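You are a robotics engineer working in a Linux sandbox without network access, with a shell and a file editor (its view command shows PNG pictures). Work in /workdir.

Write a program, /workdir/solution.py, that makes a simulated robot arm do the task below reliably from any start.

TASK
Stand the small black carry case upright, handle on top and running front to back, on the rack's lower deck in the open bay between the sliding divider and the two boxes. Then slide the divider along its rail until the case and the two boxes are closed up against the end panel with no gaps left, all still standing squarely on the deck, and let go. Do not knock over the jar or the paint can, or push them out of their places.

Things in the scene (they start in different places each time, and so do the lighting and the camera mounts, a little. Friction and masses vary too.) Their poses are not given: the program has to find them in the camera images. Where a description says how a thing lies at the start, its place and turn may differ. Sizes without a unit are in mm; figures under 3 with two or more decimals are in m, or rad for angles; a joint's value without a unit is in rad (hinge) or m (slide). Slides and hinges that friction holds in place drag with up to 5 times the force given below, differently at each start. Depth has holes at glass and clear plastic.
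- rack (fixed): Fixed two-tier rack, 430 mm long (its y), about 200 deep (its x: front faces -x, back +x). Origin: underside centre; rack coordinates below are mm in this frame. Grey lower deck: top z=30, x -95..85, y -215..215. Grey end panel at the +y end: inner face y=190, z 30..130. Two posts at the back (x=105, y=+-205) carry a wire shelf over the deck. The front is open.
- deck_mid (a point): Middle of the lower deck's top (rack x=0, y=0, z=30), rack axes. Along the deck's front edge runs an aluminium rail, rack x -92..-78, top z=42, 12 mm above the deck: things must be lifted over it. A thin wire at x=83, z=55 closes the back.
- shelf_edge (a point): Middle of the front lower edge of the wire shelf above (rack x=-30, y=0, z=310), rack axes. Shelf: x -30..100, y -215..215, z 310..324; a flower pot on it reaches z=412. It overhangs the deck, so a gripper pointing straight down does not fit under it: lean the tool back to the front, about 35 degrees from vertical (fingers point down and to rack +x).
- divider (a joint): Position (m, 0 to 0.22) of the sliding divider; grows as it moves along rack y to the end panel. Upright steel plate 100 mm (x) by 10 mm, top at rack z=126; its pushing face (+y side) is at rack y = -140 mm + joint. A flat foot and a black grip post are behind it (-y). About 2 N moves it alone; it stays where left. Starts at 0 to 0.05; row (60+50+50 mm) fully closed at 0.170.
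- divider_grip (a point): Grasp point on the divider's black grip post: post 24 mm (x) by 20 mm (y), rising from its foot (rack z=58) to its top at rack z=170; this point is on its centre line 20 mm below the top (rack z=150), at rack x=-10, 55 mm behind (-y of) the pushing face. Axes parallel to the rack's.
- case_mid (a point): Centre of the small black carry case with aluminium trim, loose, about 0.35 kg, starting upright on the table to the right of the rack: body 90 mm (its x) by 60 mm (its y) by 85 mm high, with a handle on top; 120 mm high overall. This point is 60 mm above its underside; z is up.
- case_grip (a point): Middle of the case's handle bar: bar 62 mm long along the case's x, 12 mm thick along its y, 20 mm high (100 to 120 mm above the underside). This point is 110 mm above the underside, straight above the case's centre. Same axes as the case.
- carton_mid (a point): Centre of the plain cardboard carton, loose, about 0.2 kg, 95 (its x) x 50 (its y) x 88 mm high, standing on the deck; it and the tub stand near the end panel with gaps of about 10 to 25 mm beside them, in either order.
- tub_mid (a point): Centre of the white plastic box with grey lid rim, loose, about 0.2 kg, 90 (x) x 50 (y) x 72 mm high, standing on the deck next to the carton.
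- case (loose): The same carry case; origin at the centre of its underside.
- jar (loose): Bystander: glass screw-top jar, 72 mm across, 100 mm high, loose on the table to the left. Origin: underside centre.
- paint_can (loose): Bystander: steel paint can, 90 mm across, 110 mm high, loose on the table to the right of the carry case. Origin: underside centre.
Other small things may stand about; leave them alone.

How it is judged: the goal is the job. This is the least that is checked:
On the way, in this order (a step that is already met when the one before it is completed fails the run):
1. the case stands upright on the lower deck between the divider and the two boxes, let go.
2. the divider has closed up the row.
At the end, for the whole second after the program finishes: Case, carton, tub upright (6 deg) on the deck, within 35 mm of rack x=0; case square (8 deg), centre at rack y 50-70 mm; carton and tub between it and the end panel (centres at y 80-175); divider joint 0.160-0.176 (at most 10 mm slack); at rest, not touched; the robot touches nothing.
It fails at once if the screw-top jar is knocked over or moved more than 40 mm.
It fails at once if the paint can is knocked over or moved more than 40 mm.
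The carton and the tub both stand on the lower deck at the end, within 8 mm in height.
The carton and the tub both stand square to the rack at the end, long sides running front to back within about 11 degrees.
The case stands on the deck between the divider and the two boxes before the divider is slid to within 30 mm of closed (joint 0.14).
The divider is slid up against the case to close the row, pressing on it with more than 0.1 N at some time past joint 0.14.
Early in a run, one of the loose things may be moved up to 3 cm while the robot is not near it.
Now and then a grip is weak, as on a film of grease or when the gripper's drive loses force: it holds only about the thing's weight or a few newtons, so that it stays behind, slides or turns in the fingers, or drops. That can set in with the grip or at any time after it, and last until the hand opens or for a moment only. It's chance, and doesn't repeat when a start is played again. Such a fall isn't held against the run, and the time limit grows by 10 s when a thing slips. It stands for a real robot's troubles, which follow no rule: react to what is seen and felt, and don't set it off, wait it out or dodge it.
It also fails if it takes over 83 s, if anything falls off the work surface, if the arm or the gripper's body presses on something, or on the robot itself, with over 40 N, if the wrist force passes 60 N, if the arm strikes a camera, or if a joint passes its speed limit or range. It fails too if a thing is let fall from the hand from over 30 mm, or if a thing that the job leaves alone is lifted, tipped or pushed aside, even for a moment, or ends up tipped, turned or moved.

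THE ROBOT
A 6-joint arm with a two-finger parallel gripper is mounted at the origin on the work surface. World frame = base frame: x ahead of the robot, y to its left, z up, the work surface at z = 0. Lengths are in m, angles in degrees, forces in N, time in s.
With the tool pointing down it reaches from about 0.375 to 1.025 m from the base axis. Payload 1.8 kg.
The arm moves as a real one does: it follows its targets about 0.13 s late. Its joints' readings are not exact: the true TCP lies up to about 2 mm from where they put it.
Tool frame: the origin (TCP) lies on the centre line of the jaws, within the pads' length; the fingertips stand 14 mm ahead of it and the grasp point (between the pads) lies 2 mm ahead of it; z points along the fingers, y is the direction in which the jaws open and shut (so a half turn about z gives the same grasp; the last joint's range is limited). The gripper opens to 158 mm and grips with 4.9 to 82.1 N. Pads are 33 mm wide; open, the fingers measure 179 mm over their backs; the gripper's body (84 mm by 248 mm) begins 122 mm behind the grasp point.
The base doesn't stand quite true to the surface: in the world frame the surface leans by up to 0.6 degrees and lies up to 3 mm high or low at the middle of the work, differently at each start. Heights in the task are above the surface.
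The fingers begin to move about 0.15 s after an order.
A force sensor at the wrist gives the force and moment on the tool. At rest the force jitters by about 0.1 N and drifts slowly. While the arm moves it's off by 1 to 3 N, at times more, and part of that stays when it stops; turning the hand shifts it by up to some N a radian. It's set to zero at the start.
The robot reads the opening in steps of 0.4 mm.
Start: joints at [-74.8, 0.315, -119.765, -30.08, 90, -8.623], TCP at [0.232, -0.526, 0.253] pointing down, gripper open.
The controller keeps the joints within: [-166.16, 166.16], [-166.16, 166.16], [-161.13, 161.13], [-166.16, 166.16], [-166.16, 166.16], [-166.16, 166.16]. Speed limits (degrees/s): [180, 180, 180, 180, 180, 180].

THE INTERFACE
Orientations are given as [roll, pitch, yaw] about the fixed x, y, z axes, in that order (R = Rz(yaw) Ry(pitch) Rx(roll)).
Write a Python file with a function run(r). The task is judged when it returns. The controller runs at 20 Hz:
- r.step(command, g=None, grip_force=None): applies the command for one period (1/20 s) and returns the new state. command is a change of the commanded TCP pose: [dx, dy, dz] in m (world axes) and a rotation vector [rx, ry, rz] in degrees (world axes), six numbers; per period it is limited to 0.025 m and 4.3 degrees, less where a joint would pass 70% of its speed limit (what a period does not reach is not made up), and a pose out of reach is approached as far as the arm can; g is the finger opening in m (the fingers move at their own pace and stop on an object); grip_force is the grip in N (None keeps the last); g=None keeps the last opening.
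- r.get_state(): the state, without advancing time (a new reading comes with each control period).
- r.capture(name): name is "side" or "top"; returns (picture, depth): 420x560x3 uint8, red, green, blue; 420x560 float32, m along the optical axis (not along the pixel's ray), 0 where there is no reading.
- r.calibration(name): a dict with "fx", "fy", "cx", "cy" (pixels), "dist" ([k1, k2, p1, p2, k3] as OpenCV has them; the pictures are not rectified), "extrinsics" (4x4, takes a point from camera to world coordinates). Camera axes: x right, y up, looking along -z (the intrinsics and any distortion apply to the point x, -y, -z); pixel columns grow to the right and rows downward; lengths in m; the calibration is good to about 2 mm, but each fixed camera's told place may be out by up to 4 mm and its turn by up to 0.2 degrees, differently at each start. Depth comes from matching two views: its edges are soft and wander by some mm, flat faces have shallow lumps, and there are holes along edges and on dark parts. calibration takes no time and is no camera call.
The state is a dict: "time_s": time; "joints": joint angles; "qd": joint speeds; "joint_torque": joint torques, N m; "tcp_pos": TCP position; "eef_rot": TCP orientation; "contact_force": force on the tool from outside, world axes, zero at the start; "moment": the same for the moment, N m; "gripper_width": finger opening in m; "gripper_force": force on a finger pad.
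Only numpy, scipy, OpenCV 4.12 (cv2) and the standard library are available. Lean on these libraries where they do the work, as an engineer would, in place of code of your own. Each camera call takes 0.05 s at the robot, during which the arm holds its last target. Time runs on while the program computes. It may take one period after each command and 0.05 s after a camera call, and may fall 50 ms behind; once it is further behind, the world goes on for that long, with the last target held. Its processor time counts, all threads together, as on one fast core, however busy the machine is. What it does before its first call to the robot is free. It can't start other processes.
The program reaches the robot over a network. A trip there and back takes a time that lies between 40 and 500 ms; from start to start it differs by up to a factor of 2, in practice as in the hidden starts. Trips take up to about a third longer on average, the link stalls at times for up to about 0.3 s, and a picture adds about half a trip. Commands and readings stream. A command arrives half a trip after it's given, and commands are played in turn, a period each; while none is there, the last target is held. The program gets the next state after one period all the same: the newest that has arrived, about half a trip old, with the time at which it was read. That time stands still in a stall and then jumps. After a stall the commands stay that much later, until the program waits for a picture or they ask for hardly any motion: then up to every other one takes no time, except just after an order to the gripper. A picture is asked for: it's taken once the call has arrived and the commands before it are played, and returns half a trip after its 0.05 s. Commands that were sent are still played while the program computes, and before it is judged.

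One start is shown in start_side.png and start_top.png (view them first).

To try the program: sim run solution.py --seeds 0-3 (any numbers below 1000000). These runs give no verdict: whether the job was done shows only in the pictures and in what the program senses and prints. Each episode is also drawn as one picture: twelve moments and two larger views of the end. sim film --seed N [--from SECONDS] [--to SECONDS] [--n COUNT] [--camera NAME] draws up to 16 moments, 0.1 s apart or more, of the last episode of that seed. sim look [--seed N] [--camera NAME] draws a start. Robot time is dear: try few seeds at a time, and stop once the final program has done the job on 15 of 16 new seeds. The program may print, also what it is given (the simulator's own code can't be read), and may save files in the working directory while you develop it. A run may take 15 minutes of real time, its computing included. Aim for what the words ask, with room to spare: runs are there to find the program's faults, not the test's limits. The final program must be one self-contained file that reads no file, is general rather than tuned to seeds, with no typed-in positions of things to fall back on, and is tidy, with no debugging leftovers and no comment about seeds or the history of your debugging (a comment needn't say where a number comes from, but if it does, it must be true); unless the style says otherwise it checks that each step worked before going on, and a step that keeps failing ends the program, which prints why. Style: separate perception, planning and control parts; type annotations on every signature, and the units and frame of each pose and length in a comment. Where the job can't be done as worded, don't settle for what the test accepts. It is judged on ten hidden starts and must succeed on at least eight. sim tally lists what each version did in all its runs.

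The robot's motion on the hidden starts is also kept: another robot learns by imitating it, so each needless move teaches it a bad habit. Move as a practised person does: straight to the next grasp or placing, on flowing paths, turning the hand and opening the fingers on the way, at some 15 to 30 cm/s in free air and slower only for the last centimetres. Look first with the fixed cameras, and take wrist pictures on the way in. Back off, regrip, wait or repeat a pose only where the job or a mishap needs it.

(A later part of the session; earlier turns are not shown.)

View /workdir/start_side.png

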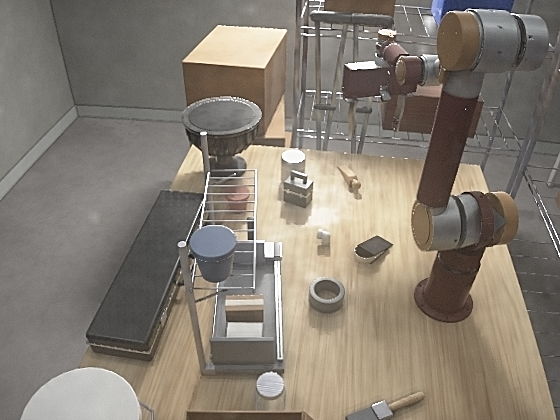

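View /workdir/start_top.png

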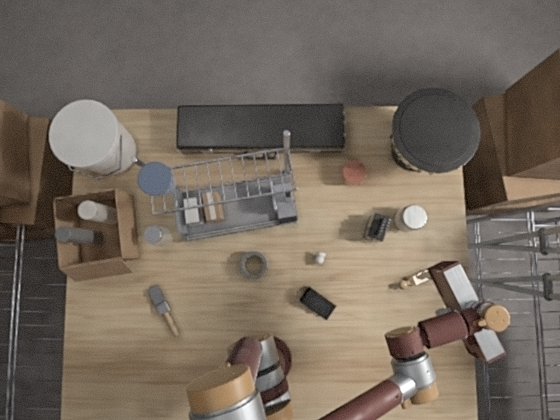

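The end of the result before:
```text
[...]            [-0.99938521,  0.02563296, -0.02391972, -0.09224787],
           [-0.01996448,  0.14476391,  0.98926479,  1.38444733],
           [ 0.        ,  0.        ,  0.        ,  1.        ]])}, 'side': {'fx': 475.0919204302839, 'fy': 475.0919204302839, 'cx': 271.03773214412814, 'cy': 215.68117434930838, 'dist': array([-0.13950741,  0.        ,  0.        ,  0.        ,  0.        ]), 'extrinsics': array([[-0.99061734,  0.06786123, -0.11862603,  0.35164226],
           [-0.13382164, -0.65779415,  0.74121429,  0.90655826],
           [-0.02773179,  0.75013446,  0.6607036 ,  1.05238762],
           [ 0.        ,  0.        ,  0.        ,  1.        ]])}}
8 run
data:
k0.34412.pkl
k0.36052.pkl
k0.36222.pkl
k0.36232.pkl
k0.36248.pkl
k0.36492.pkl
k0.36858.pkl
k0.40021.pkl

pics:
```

```bash
cd /workdir/data; i=0; for k in 0.36858 0.36492 0.36052 0.36232 0.36222 0.36248 0.40021 0.34412; do mv k$k.pkl s$i.pkl; i=$((i+1)); done; cd ..; cat > v.py <<'E'
import pickle,cv2,numpy as np
D=[pickle.load(open(f'data/s{i}.pkl','rb')) for i in range(8)]
for n in('top','side'):
    im=np.vstack([np.hstack([D[i*3+j][n][0][0] for j in range(3)]) for i in range(2)]+[np.hstack([D[6][n][0][0],D[7][n][0][0],D[7][n][1][0]])])
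    cv2.imwrite(f'pics/all_{n}.png',im[...,::-1])
d=D[0]
out=[]
for n,(x0,x1,y0,y1),(a,b) in (('top',(140,440,120,270),(1.05,1.45)),('side',(140,440,140,410),(0.9,1.8))):
    im,z=d[n][0]
    c=cv2.applyColorMap(np.clip((z-a)/(b-a)*255,0,255).astype('u1'),cv2.COLORMAP_TURBO);c[z==0]=0
    f=np.vstack if n=='top' else np.hstack
    s=4 if n=='top' else 3
    cv2.imwrite(f'pics/z_{n}.png',cv2.resize(f([im[y0:y1,x0:x1,::-1],c[y0:y1,x0:x1]]),None,fx=s,fy=s,interpolation=cv2.INTER_NEAREST))
    z2=d[n][1][1];m=(z>0)&(z2>0);print(np.median(abs(z-z2)[m]),(z==0).mean(),((z==0)&(z2==0)).mean())
E
python3 v.py
```

View /workdir/pics/all_top.png

View /workdir/pics/all_side.png

View /workdir/pics/z_top.png

View /workdir/pics/z_side.png

```text
0.0039777756 0.10342261904761904 0.07476190476190477
0.004595399 0.1648171768707483 0.1319047619047619
```

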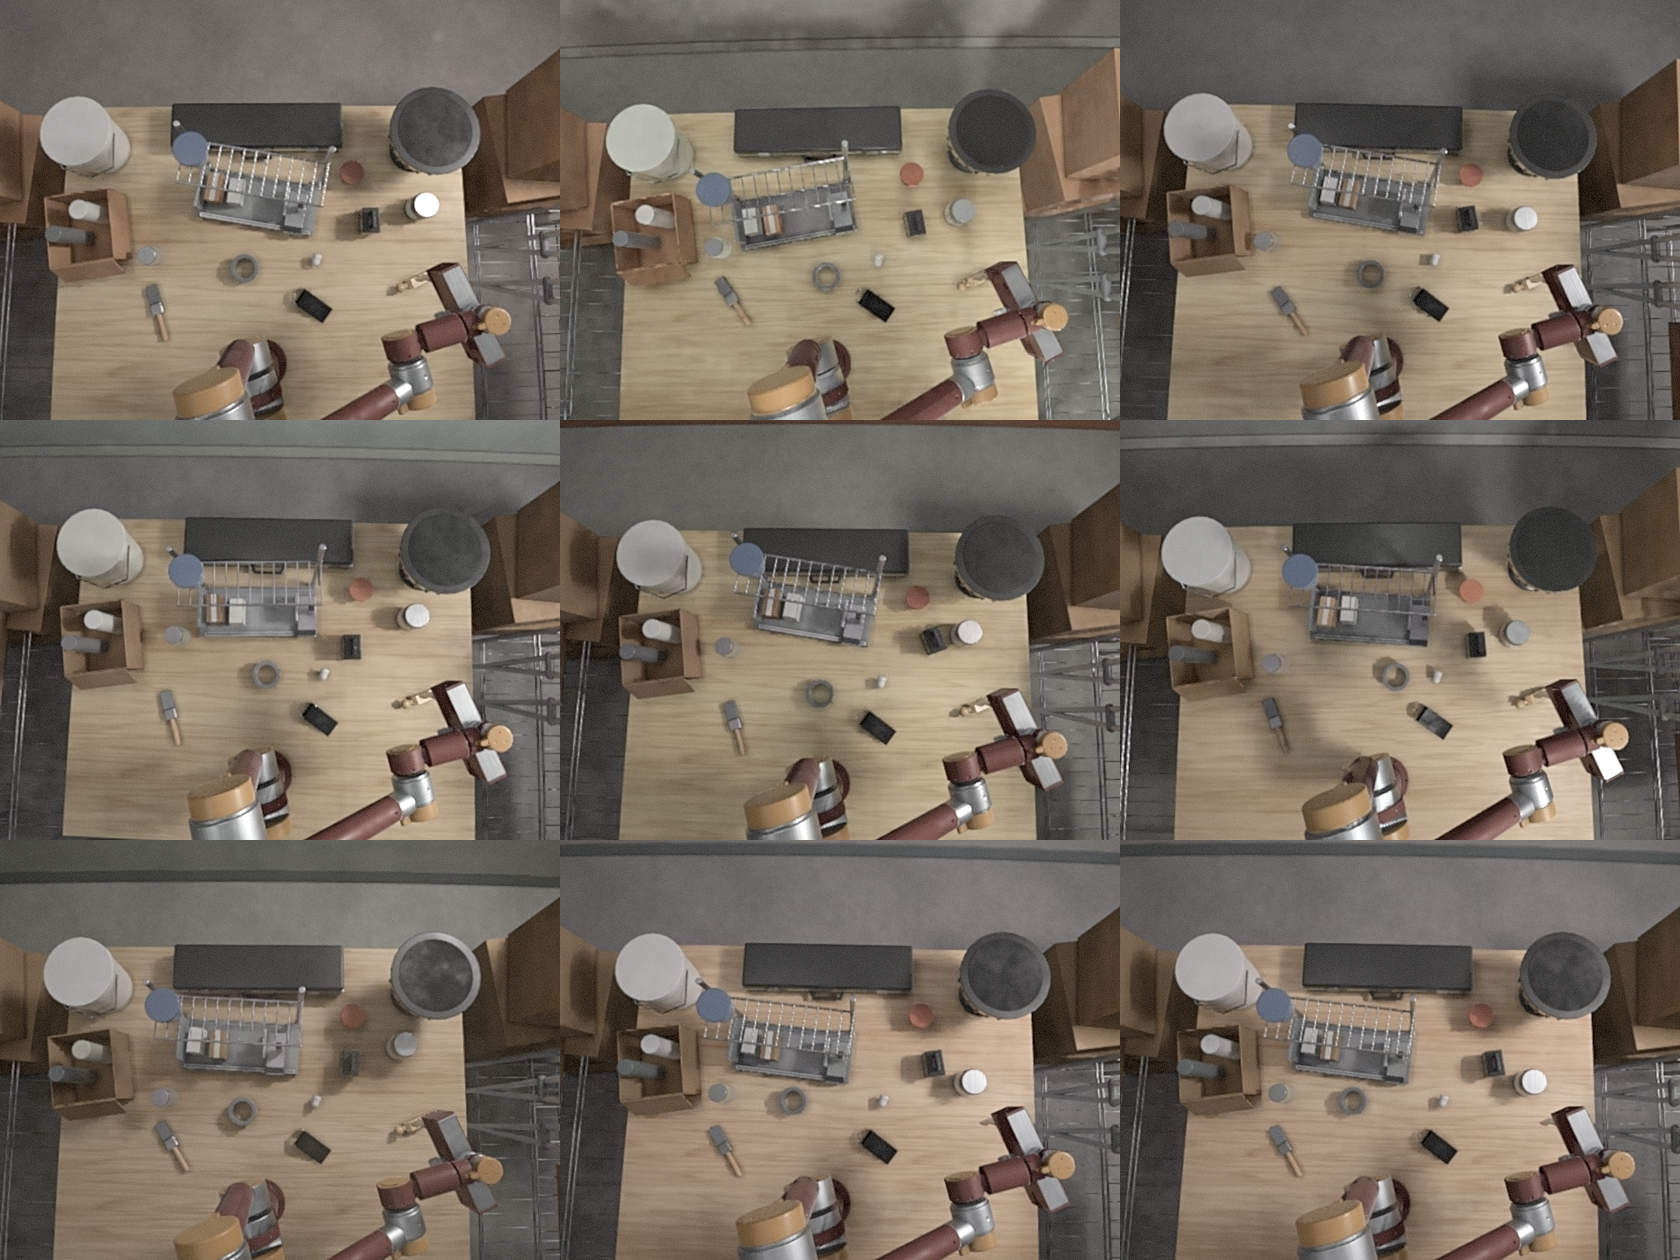

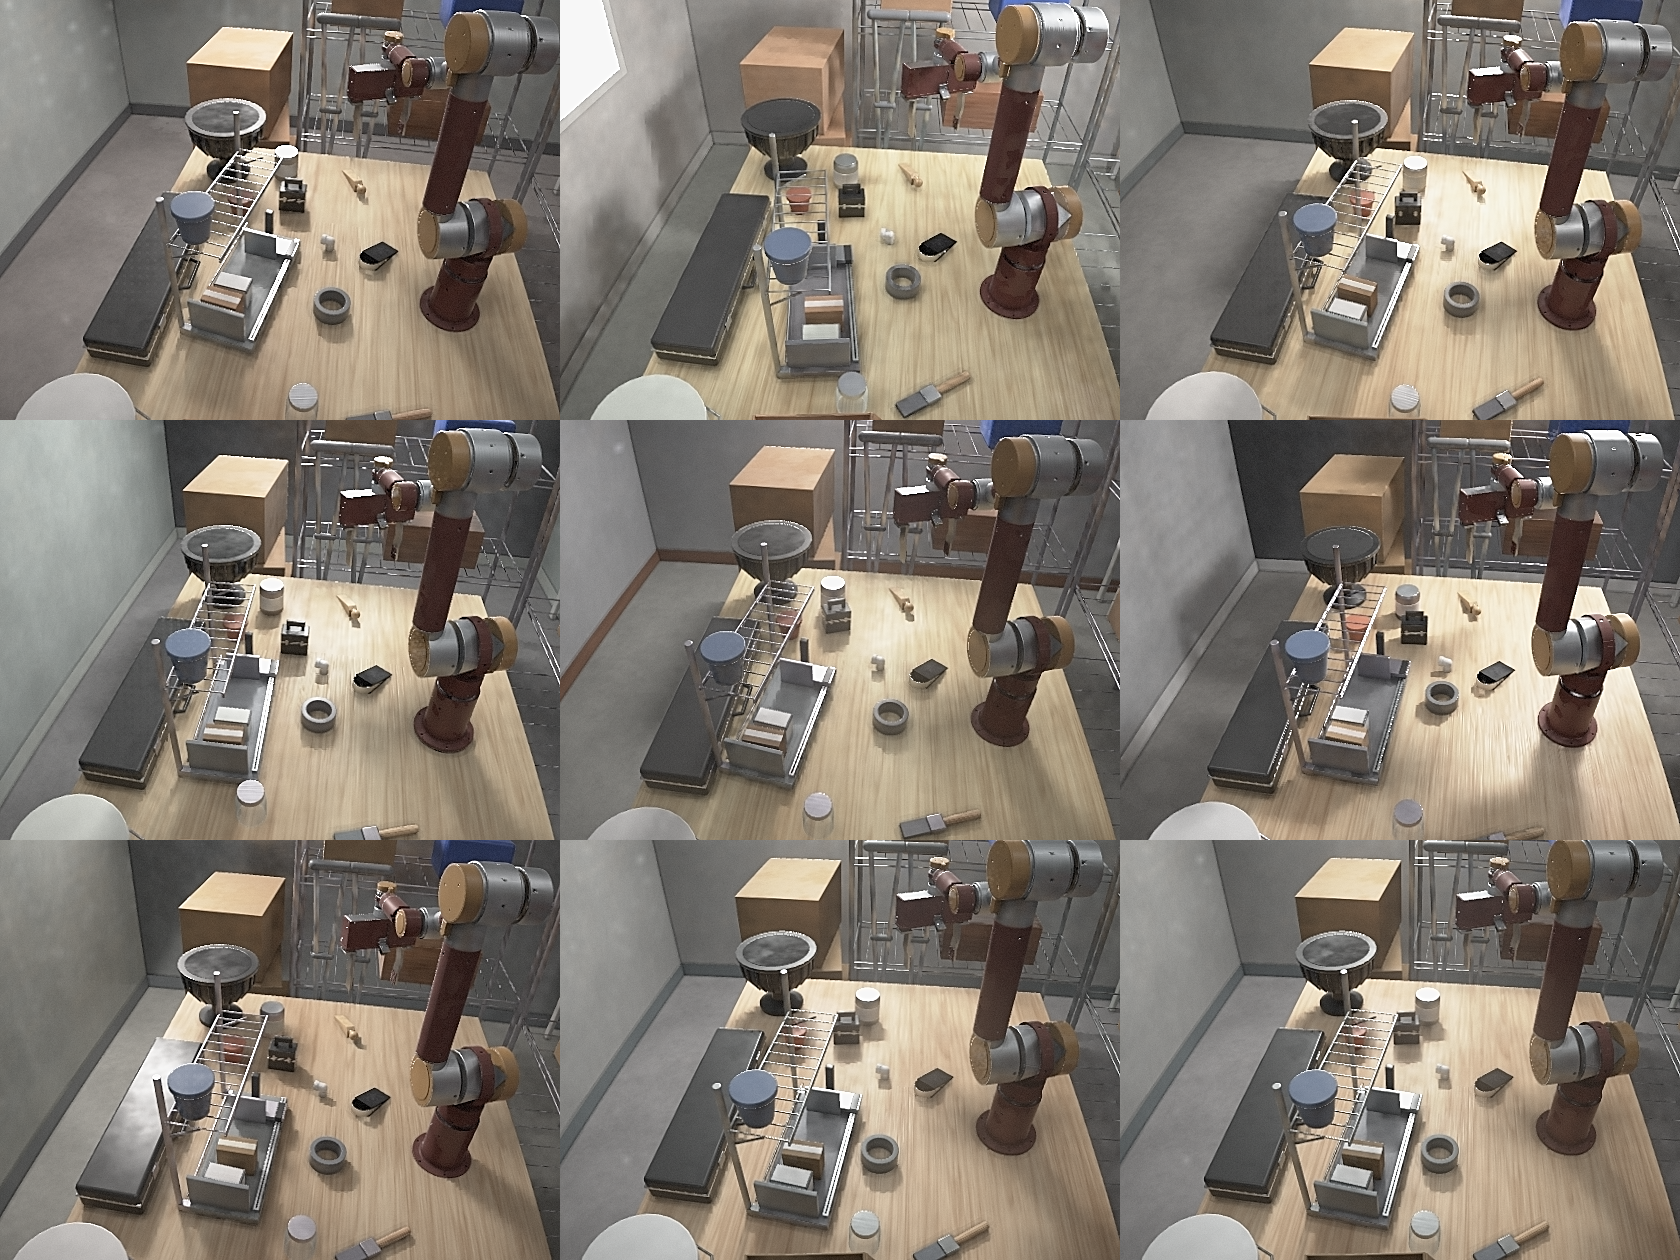

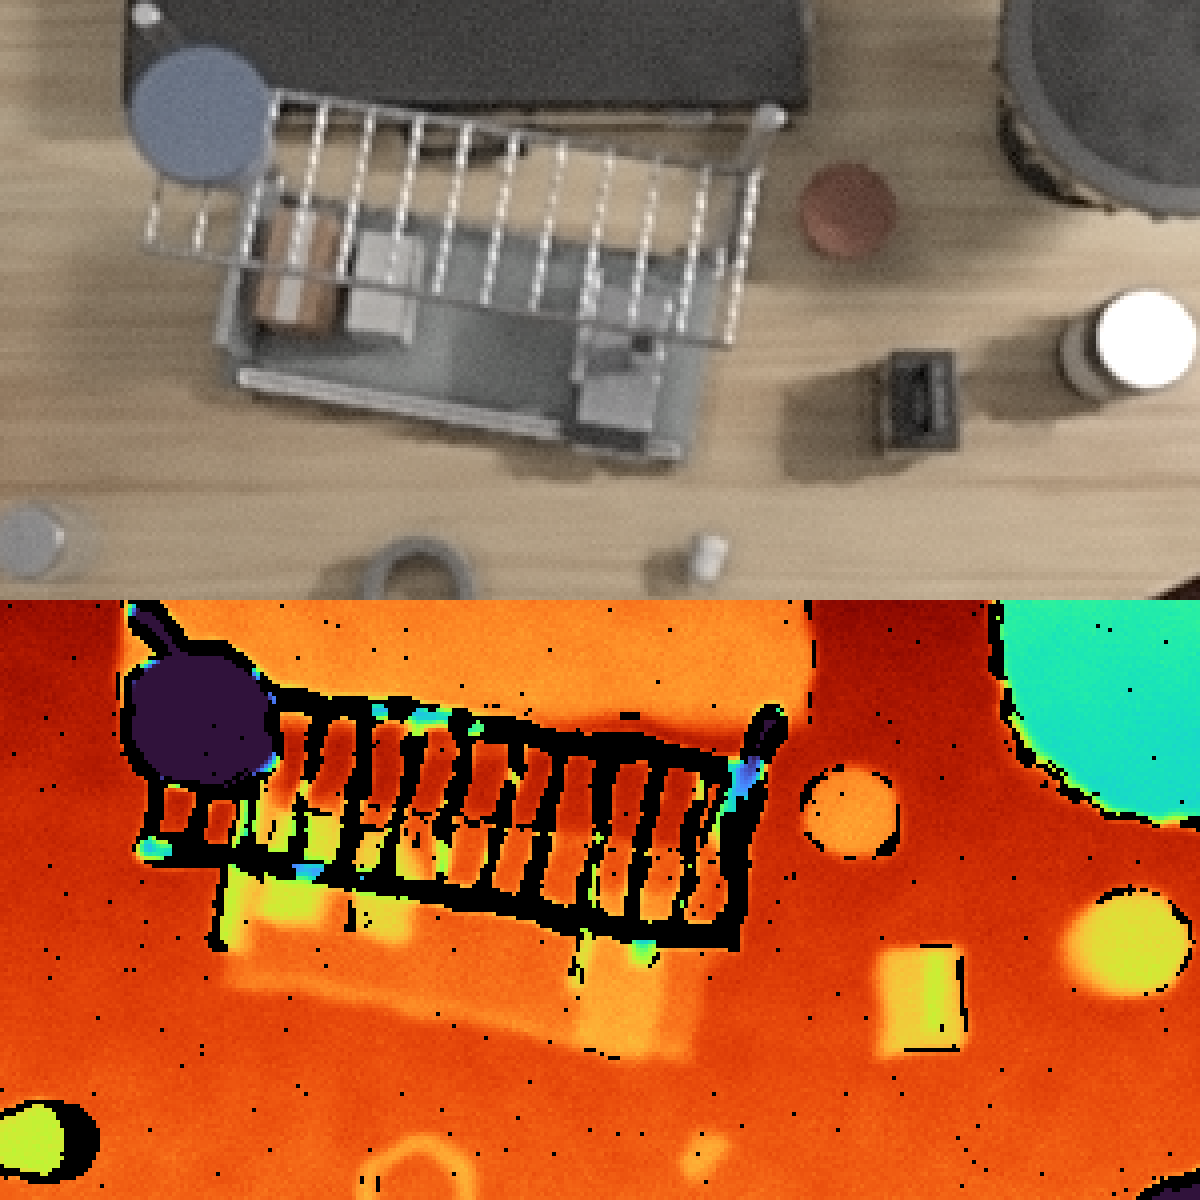

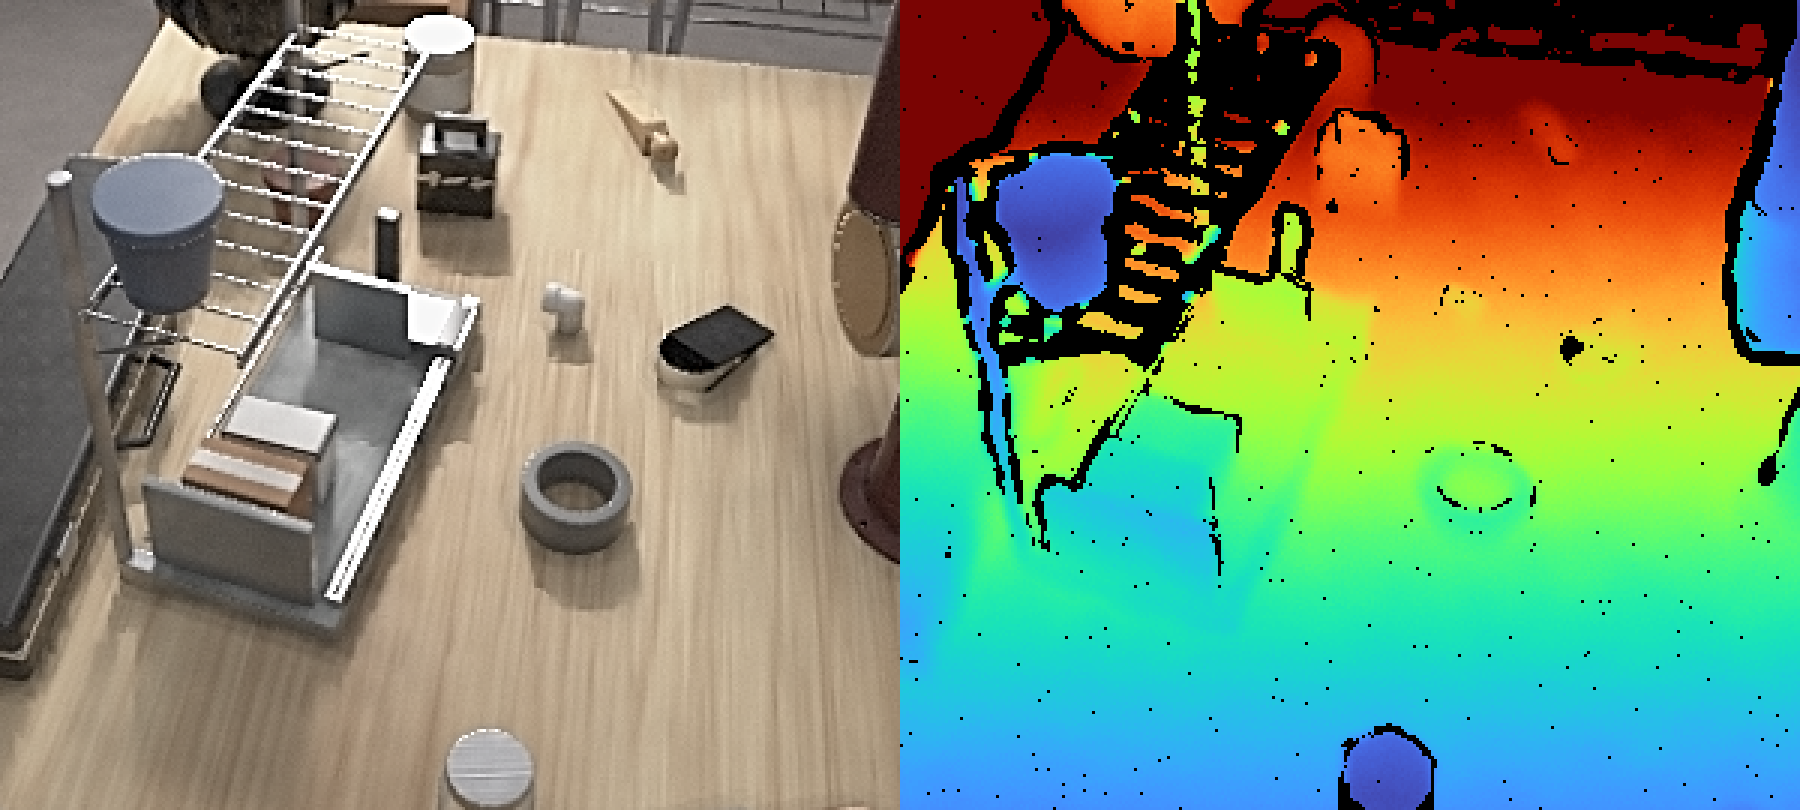

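```bash
cd /workdir; cat > h.py <<'E'
import pickle,cv2,numpy as np
D=[pickle.load(open(f'data/s{i}.pkl','rb')) for i in range(8)]
def cloud(c,z):
    K=np.array([[c['fx'],0,c['cx']],[0,c['fy'],c['cy']],[0,0,1]])
    u,v=np.meshgrid(np.arange(560.),np.arange(420.))
    n=cv2.undistortPoints(np.stack([u,v],-1).reshape(-1,1,2),K,c['dist']).reshape(420,560,2)
    r=np.dstack([n[...,0],-n[...,1],-np.ones_like(u)])@c['extrinsics'][:3,:3].T
    return r*z[...,None]+c['extrinsics'][:3,3]
if __name__=='__main__':
  rows=[]
  for i,d in enumerate(D):
    row=[]
    for n in('top','side'):
        im,z=d[n][0];P=cloud(d['cal'][n],z)[z>0]
        m=(P[:,0]>.15)&(P[:,0]<.75)&(abs(P[:,1]+.05)<.55);P=P[m]
        k=abs(P[:,2])<.02
        for _ in range(4):
            A=np.c_[P[:,:2]-[.5,-.1],np.ones(len(P))];c=np.linalg.lstsq(A[k],P[k,2])[0];e=P[:,2]-A@c;k=abs(e)<.008
        print(i,n,np.round(c*1000,1),e[k].std().round(4))
        o=np.argsort(e);o=o[e[o]<.2]
        H=np.zeros((400,950,3),'u1');col=cv2.applyColorMap(np.clip(e/.18*255+10,0,255).astype('u1')[:,None],cv2.COLORMAP_TURBO)[:,0]
        for j in o: cv2.circle(H,(int((.35-P[j,1])*1000),int((.75-P[j,0])*1000)),2,col[j].tolist(),-1)
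        row.append(H)
    rows.append(np.hstack(row))
  cv2.imwrite('pics/h.png',np.vstack([rows[i] for i in(0,1,4,7)]))
E
python3 h.py
```

View /workdir/pics/h.png

```text
0 top [-0.1  7.  -1.4] 0.0035
0 side [-3.6  7.   1.8] 0.0031
1 top [-7.5  4.1  0.6] 0.0035
1 side [-6.  -1.   0.8] 0.0032
2 top [ 4.5  6.6 -5.7] 0.0035
2 side [ 4.6  6.4 -8.5] 0.0033
3 top [10.8  0.7  2.4] 0.0035
3 side [11.9 -2.4  0.9] 0.0033
4 top [-5.9 -3.   6.4] 0.0035
4 side [-4.8 -2.4  0.6] 0.0033
5 top [-0.9  9.3  1.1] 0.0035
5 side [1.8 8.4 0.9] 0.0032
6 top [-5.6 -2.  11.3] 0.0034
6 side [-5.6  0.3 -2.4] 0.0033
7 top [ 7.4  7.7 -5. ] 0.0034
7 side [5.2 7.6 0.4] 0.0033
```

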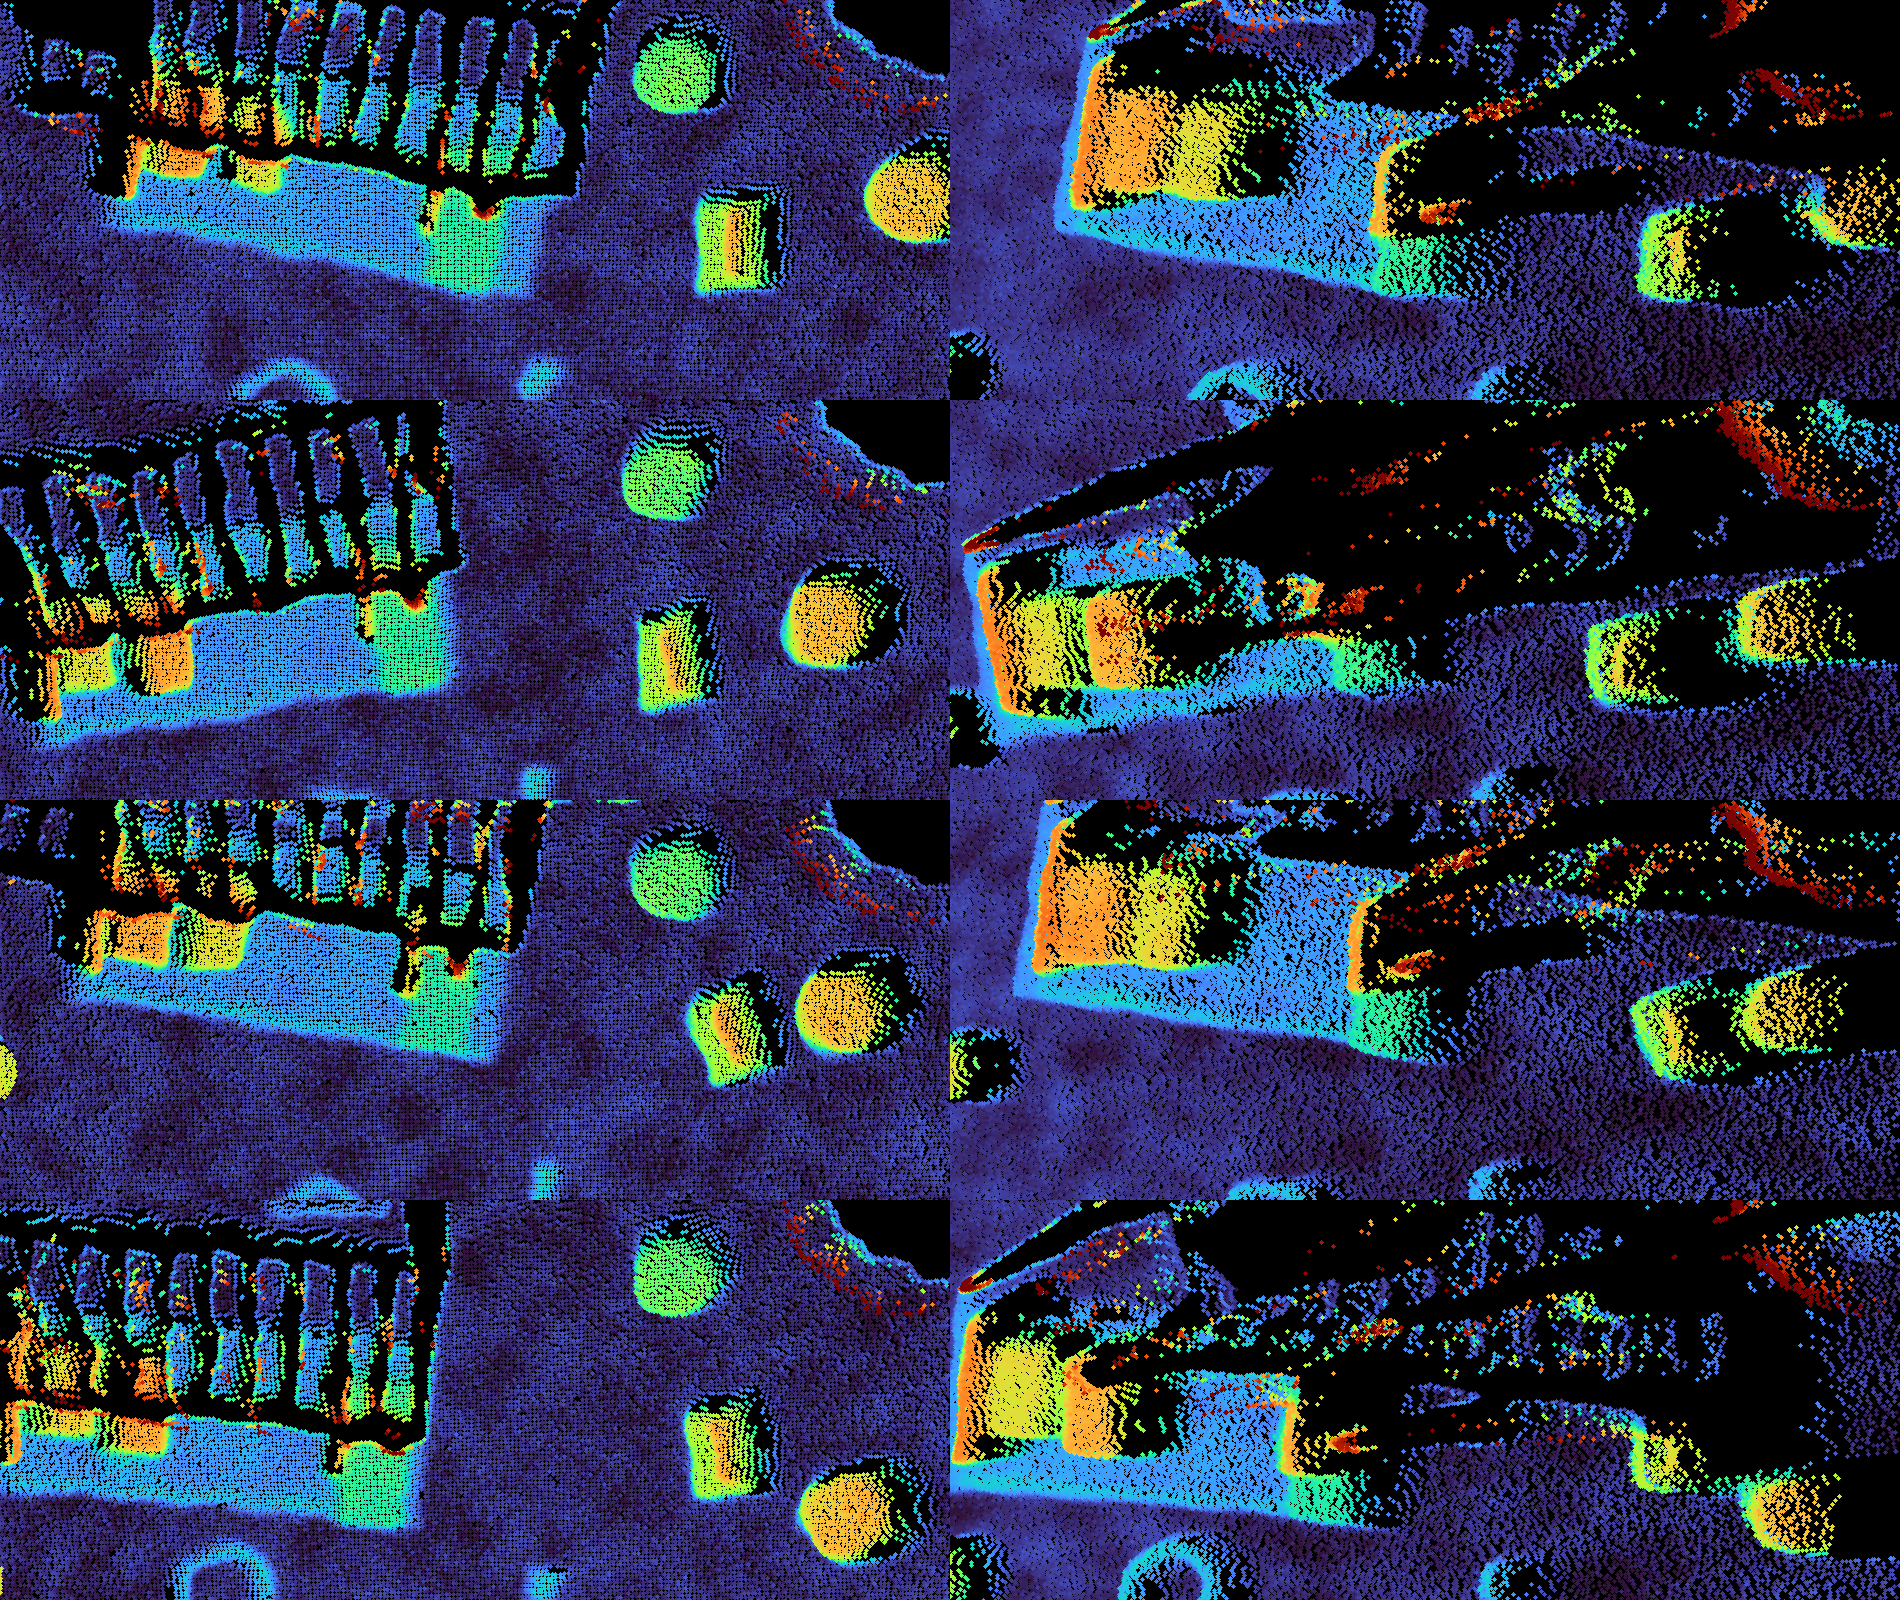

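```bash
cd /workdir; cat > mv.py <<'E'
import numpy as np, pickle
from scipy.spatial.transform import Rotation as Ro
def run(r):
    L=[];s=r.get_state();ims=[]
    for i in range(8): s=r.step([0]*6);print(s['time_s'],s['tcp_pos'].round(4))
    p=s['tcp_pos'].copy();R=Ro.from_euler('xyz',s['eef_rot'],degrees=True)
    for q,yaw,g in (([.47,-.38,.2],0,.06),([.50,-.38,.17],0,None),([.36,-.15,.17],-8,0),([.33,0,.17],0,.05),([.45,0,.17],-8,None)):
        R1=Ro.from_euler('xyz',[180,-35,yaw],degrees=True);dv=(R1*R.inv()).as_rotvec(degrees=True);dp=q-p
        n=int(12+np.linalg.norm(dp)*80);u=np.linspace(0,1,n+1);u=3*u*u-2*u**3
        for d in list(np.diff(u))+[0]*12:
            s=r.step(np.r_[dp*d,dv*d],g,40);p=p+dp*d;L.append((p,s))
            if len(L)%3==0:print('%.2f'%s['time_s'],((s['tcp_pos']-p)*1000).round(1),s['contact_force'].round(1),round(s['gripper_width'],4),round(s['gripper_force'],1))
        R=R1;print('AT',q,s['eef_rot'].round(2),s['joints'].round(1));ims.append((r.capture('top'),r.capture('side')))
    pickle.dump((L,ims),open('/workdir/data/mv.pkl','wb'))
E
sim run mv.py --seeds 0; python3 -c "
import pickle,cv2,numpy as np
L,I=pickle.load(open('data/mv.pkl','rb'))
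cv2.imwrite('pics/mv.png',np.vstack([np.hstack([I[i][k][0] for i in(0,3,4)]) for k in(0,1)])[...,::-1])"
```

View /workdir/pics/mv.png

```text
seed 0: ran (13.3 s)
  peaks (forces smoothed over 0.04 s; joint_speed as a share of its limit): {'wrist_N': 3.39, 'joint_speed': 0.26}
  printed:
    0.0 [ 0.2317 -0.5237  0.2482]
    0.0417 [ 0.2316 -0.5238  0.2483]
    0.0917 [ 0.2317 -0.5237  0.2482]
    0.15 [ 0.2318 -0.5238  0.2483]
    0.1917 [ 0.2317 -0.5238  0.2483]
    0.25 [ 0.2317 -0.5238  0.2483]
    0.2667 [ 0.2317 -0.5238  0.2483]
    0.3417 [ 0.2317 -0.5238  0.2483]
    0.49 [-5.2 -3.2  1.1] [-0.2 -0.1 -0.1] 0.158 0.0
    0.64 [-19.6 -12.    4.1] [-0.5  0.7 -0.5] 0.158 0.0
    0.80 [-33.2 -24.6  11.1] [-0.8 -0.7  0.3] 0.1231 0.0
    0.95 [-44.1 -29.8  12.5] [-1.2 -1.1 -0.9] 0.0784 0.0
    1.10 [-51.1 -34.5  14.5] [-0.5 -0.3 -0.3] 0.0608 0.0
    1.24 [-56.5 -37.8  15.6] [-1.3  0.7 -0.2] 0.06 0.0
    1.40 [-54.8 -37.7  18.8] [-0.2  1.8  0.2] 0.06 0.0
    1.54 [-53.6 -37.2  18.8] [-1.   1.5 -0.4] 0.06 0.0
    1.70 [-45.2 -32.6  17.1] [-0.5  0.3 -0.4] 0.06 0.0
    1.84 [-36.5 -27.7  15. ] [-0.1  0.  -0.7] 0.06 0.0
    2.00 [-21.6 -19.   11.7] [-0.3 -0.1 -0.3] 0.06 0.0
    2.14 [ -7.8 -10.8   8.5] [-1.   0.5 -0.6] 0.06 0.0
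    2.29 [-0.8 -5.2  6. ] [-0.2  0.2 -0.6] 0.06 0.0
    2.45 [ 0.4 -3.6  5.4] [-0.7 -0.1 -0.5] 0.06 0.0
    2.60 [ 0.5 -2.8  4.8] [-0.7 -0.4 -0.5] 0.06 0.0
    AT [0.47, -0.38, 0.2] [ 1.7982e+02 -3.5660e+01  2.0000e-02] [ -62.    10.9 -140.3  -80.   120.9  -56.7]
    3.22 [-0.9 -2.2  5.7] [-0.6 -0.3 -0.4] 0.06 0.0
    3.36 [-7.  -2.1 11.9] [-0.9 -0.6 -0.3] 0.06 0.0
    3.51 [-12.6  -0.5  16.4] [-0.6 -0.1 -0.4] 0.06 0.0
    3.66 [-14.   -0.   16.2] [-1.4 -0.5 -0.8] 0.06 0.0
    3.82 [-9.2 -1.3 12.6] [ 0.1 -0.3 -0.6] 0.06 0.0
    3.96 [-2.7 -1.5  6.4] [-0.5  0.1 -0.8] 0.06 0.0
    4.11 [ 0.3 -1.7  3.7] [-0.4 -0.1 -0.6] 0.06 0.0
    4.25 [ 0.7 -2.2  4.4] [-0.5 -0.2 -0.2] 0.06 0.0
    4.41 [ 0.7 -2.2  4.3] [-0.7 -0.1 -0.4] 0.06 0.0
    AT [0.5, -0.38, 0.17] [ 1.7989e+02 -3.5670e+01  1.0000e-02] [ -58.9   19.  -138.3  -87.7  119.9  -53.4]
    5.00 [ 2.1 -4.5  4.2] [-0.7 -0.2 -0.4] 0.06 0.0
    5.16 [  9.3 -16.4   4.2] [-0.9 -0.3 -1.2] 0.06 0.0
    5.31 [ 17.5 -31.1   3.7] [ 0.1 -1.7 -1.4] 0.0298 0.0
    5.46 [ 23.6 -40.2   3.6] [-0.7 -1.  -0. ] 0.002 0.0
    5.60 [ 29.1 -49.2   4.2] [-0.5 -0.5  0.1] 0.0004 0.0
    5.75 [ 31.8 -53.5   4.6] [-0.2 -1.4  0.2] 0.0004 0.0
    5.91 [ 31.4 -52.6   5. ] [ 0.  -1.1  0. ] 0.0004 0.0
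    6.06 [ 31.3 -50.7   4.5] [-2.2  1.8 -0.9] 0.0004 0.0
    6.21 [ 46.5 -60.3  13.3] [-0.8 -0.8  1.3] 0.0004 0.0
    6.34 [ 59.5 -66.6  19.1] [-0.9 -0.4  0.1] 0.0004 0.0
    6.51 [ 67.  -63.1  26. ] [-1.7 -0.4 -0.5] 0.0004 0.0
    6.65 [ 67.8 -56.   29. ] [-0.1 -0.1 -0.4] 0.0004 0.0
    6.80 [ 67.2 -52.3  28.8] [-0.8 -0.1 -0.3] 0.0004 0.0
    6.96 [ 66.7 -51.9  27.7] [-0.7 -0.2 -0.3] 0.0004 0.0
    7.11 [ 66.7 -51.8  27.5] [-0.7 -0.  -0.3] 0.0004 0.0
    AT [0.36, -0.15, 0.17] [-178.45  -32.61   -7.95] [ -50.    -1.9 -161.1  -93.6  112.4  -37.6]
    7.69 [ 67.2 -54.7  27.3] [-0.5 -0.1 -0.3] 0.0004 0.0
    7.84 [ 70.  -68.1  27.1] [-0.4 -0.4 -0.3] 0.0004 0.0
    7.99 [ 75.5 -84.8  28.1] [-1.6 -1.3 -0.6] 0.0282 0.0
    8.14 [ 83.8 -98.5  31.8] [-1.4 -1.1 -0.5] 0.049 0.0
    8.29 [  92.8 -107.3   36.8] [ 0.2 -0.6 -0.8] 0.0498 0.0
    8.44 [ 100.8 -110.1   42.3] [-1.3 -1.  -0.3] 0.0502 0.0
    8.59 [ 106.8 -106.1   47.8] [-0.5 -0.3 -0.9] 0.0502 0.0
    8.75 [109.9 -94.2  52.6] [0.3 0.3 0.2] 0.0502 0.0
    8.89 [110.2 -80.9  55.1] [-0.9 -0.3 -0.3] 0.0502 0.0
    9.05 [110.1 -75.3  55.7] [-1.  -0.3 -0.2] 0.0502 0.0
    9.19 [110.  -75.2  55.3] [-0.8 -0.5 -0.2] 0.0502 0.0
    9.34 [110.  -75.2  55.4] [-0.6 -0.3 -0.3] 0.0502 0.0
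    AT [0.33, 0, 0.17] [-1.7739e+02 -2.9860e+01  1.4000e-01] [ -33.   -18.1 -161.2  -77.4  108.1  -29.9]
    9.95 [106.9 -75.2  55.4] [-0.7 -0.4 -0.2] 0.0502 0.0
    10.09 [ 92.8 -75.1  55.3] [-1.3 -0.7 -0. ] 0.0502 0.0
    10.25 [ 78.9 -75.   55.6] [-2.3  0.2  0.1] 0.0502 0.0
    10.40 [ 71.1 -75.3  55.4] [-1.8  0.2 -0. ] 0.0502 0.0
    10.54 [ 68.6 -75.4  55.1] [ 0.2 -0.8  0.3] 0.0502 0.0
    10.70 [ 75.6 -75.3  54.6] [ 0.5 -0.9  0.9] 0.0502 0.0
    10.85 [ 87.9 -75.2  54.3] [-0.7 -1.  -1. ] 0.0502 0.0
    11.00 [103.6 -75.2  54.5] [ 0.2 -0.3 -0.7] 0.0502 0.0
    11.14 [109.6 -75.2  55.1] [-0.7 -0.2 -0.2] 0.0502 0.0
    11.30 [110.1 -75.2  55.6] [-0.9 -0.3 -0.3] 0.0502 0.0
    11.45 [110.2 -75.3  55.8] [-0.9 -0.2 -0.6] 0.0502 0.0
    AT [0.45, 0, 0.17] [-177.42  -29.9    -7.84] [ -21.2    4.5 -147.2  -90.3   99.2  -11.7]
seed 0 drawn, picture: /workdir/pics/film_9_0.png
1 run
```

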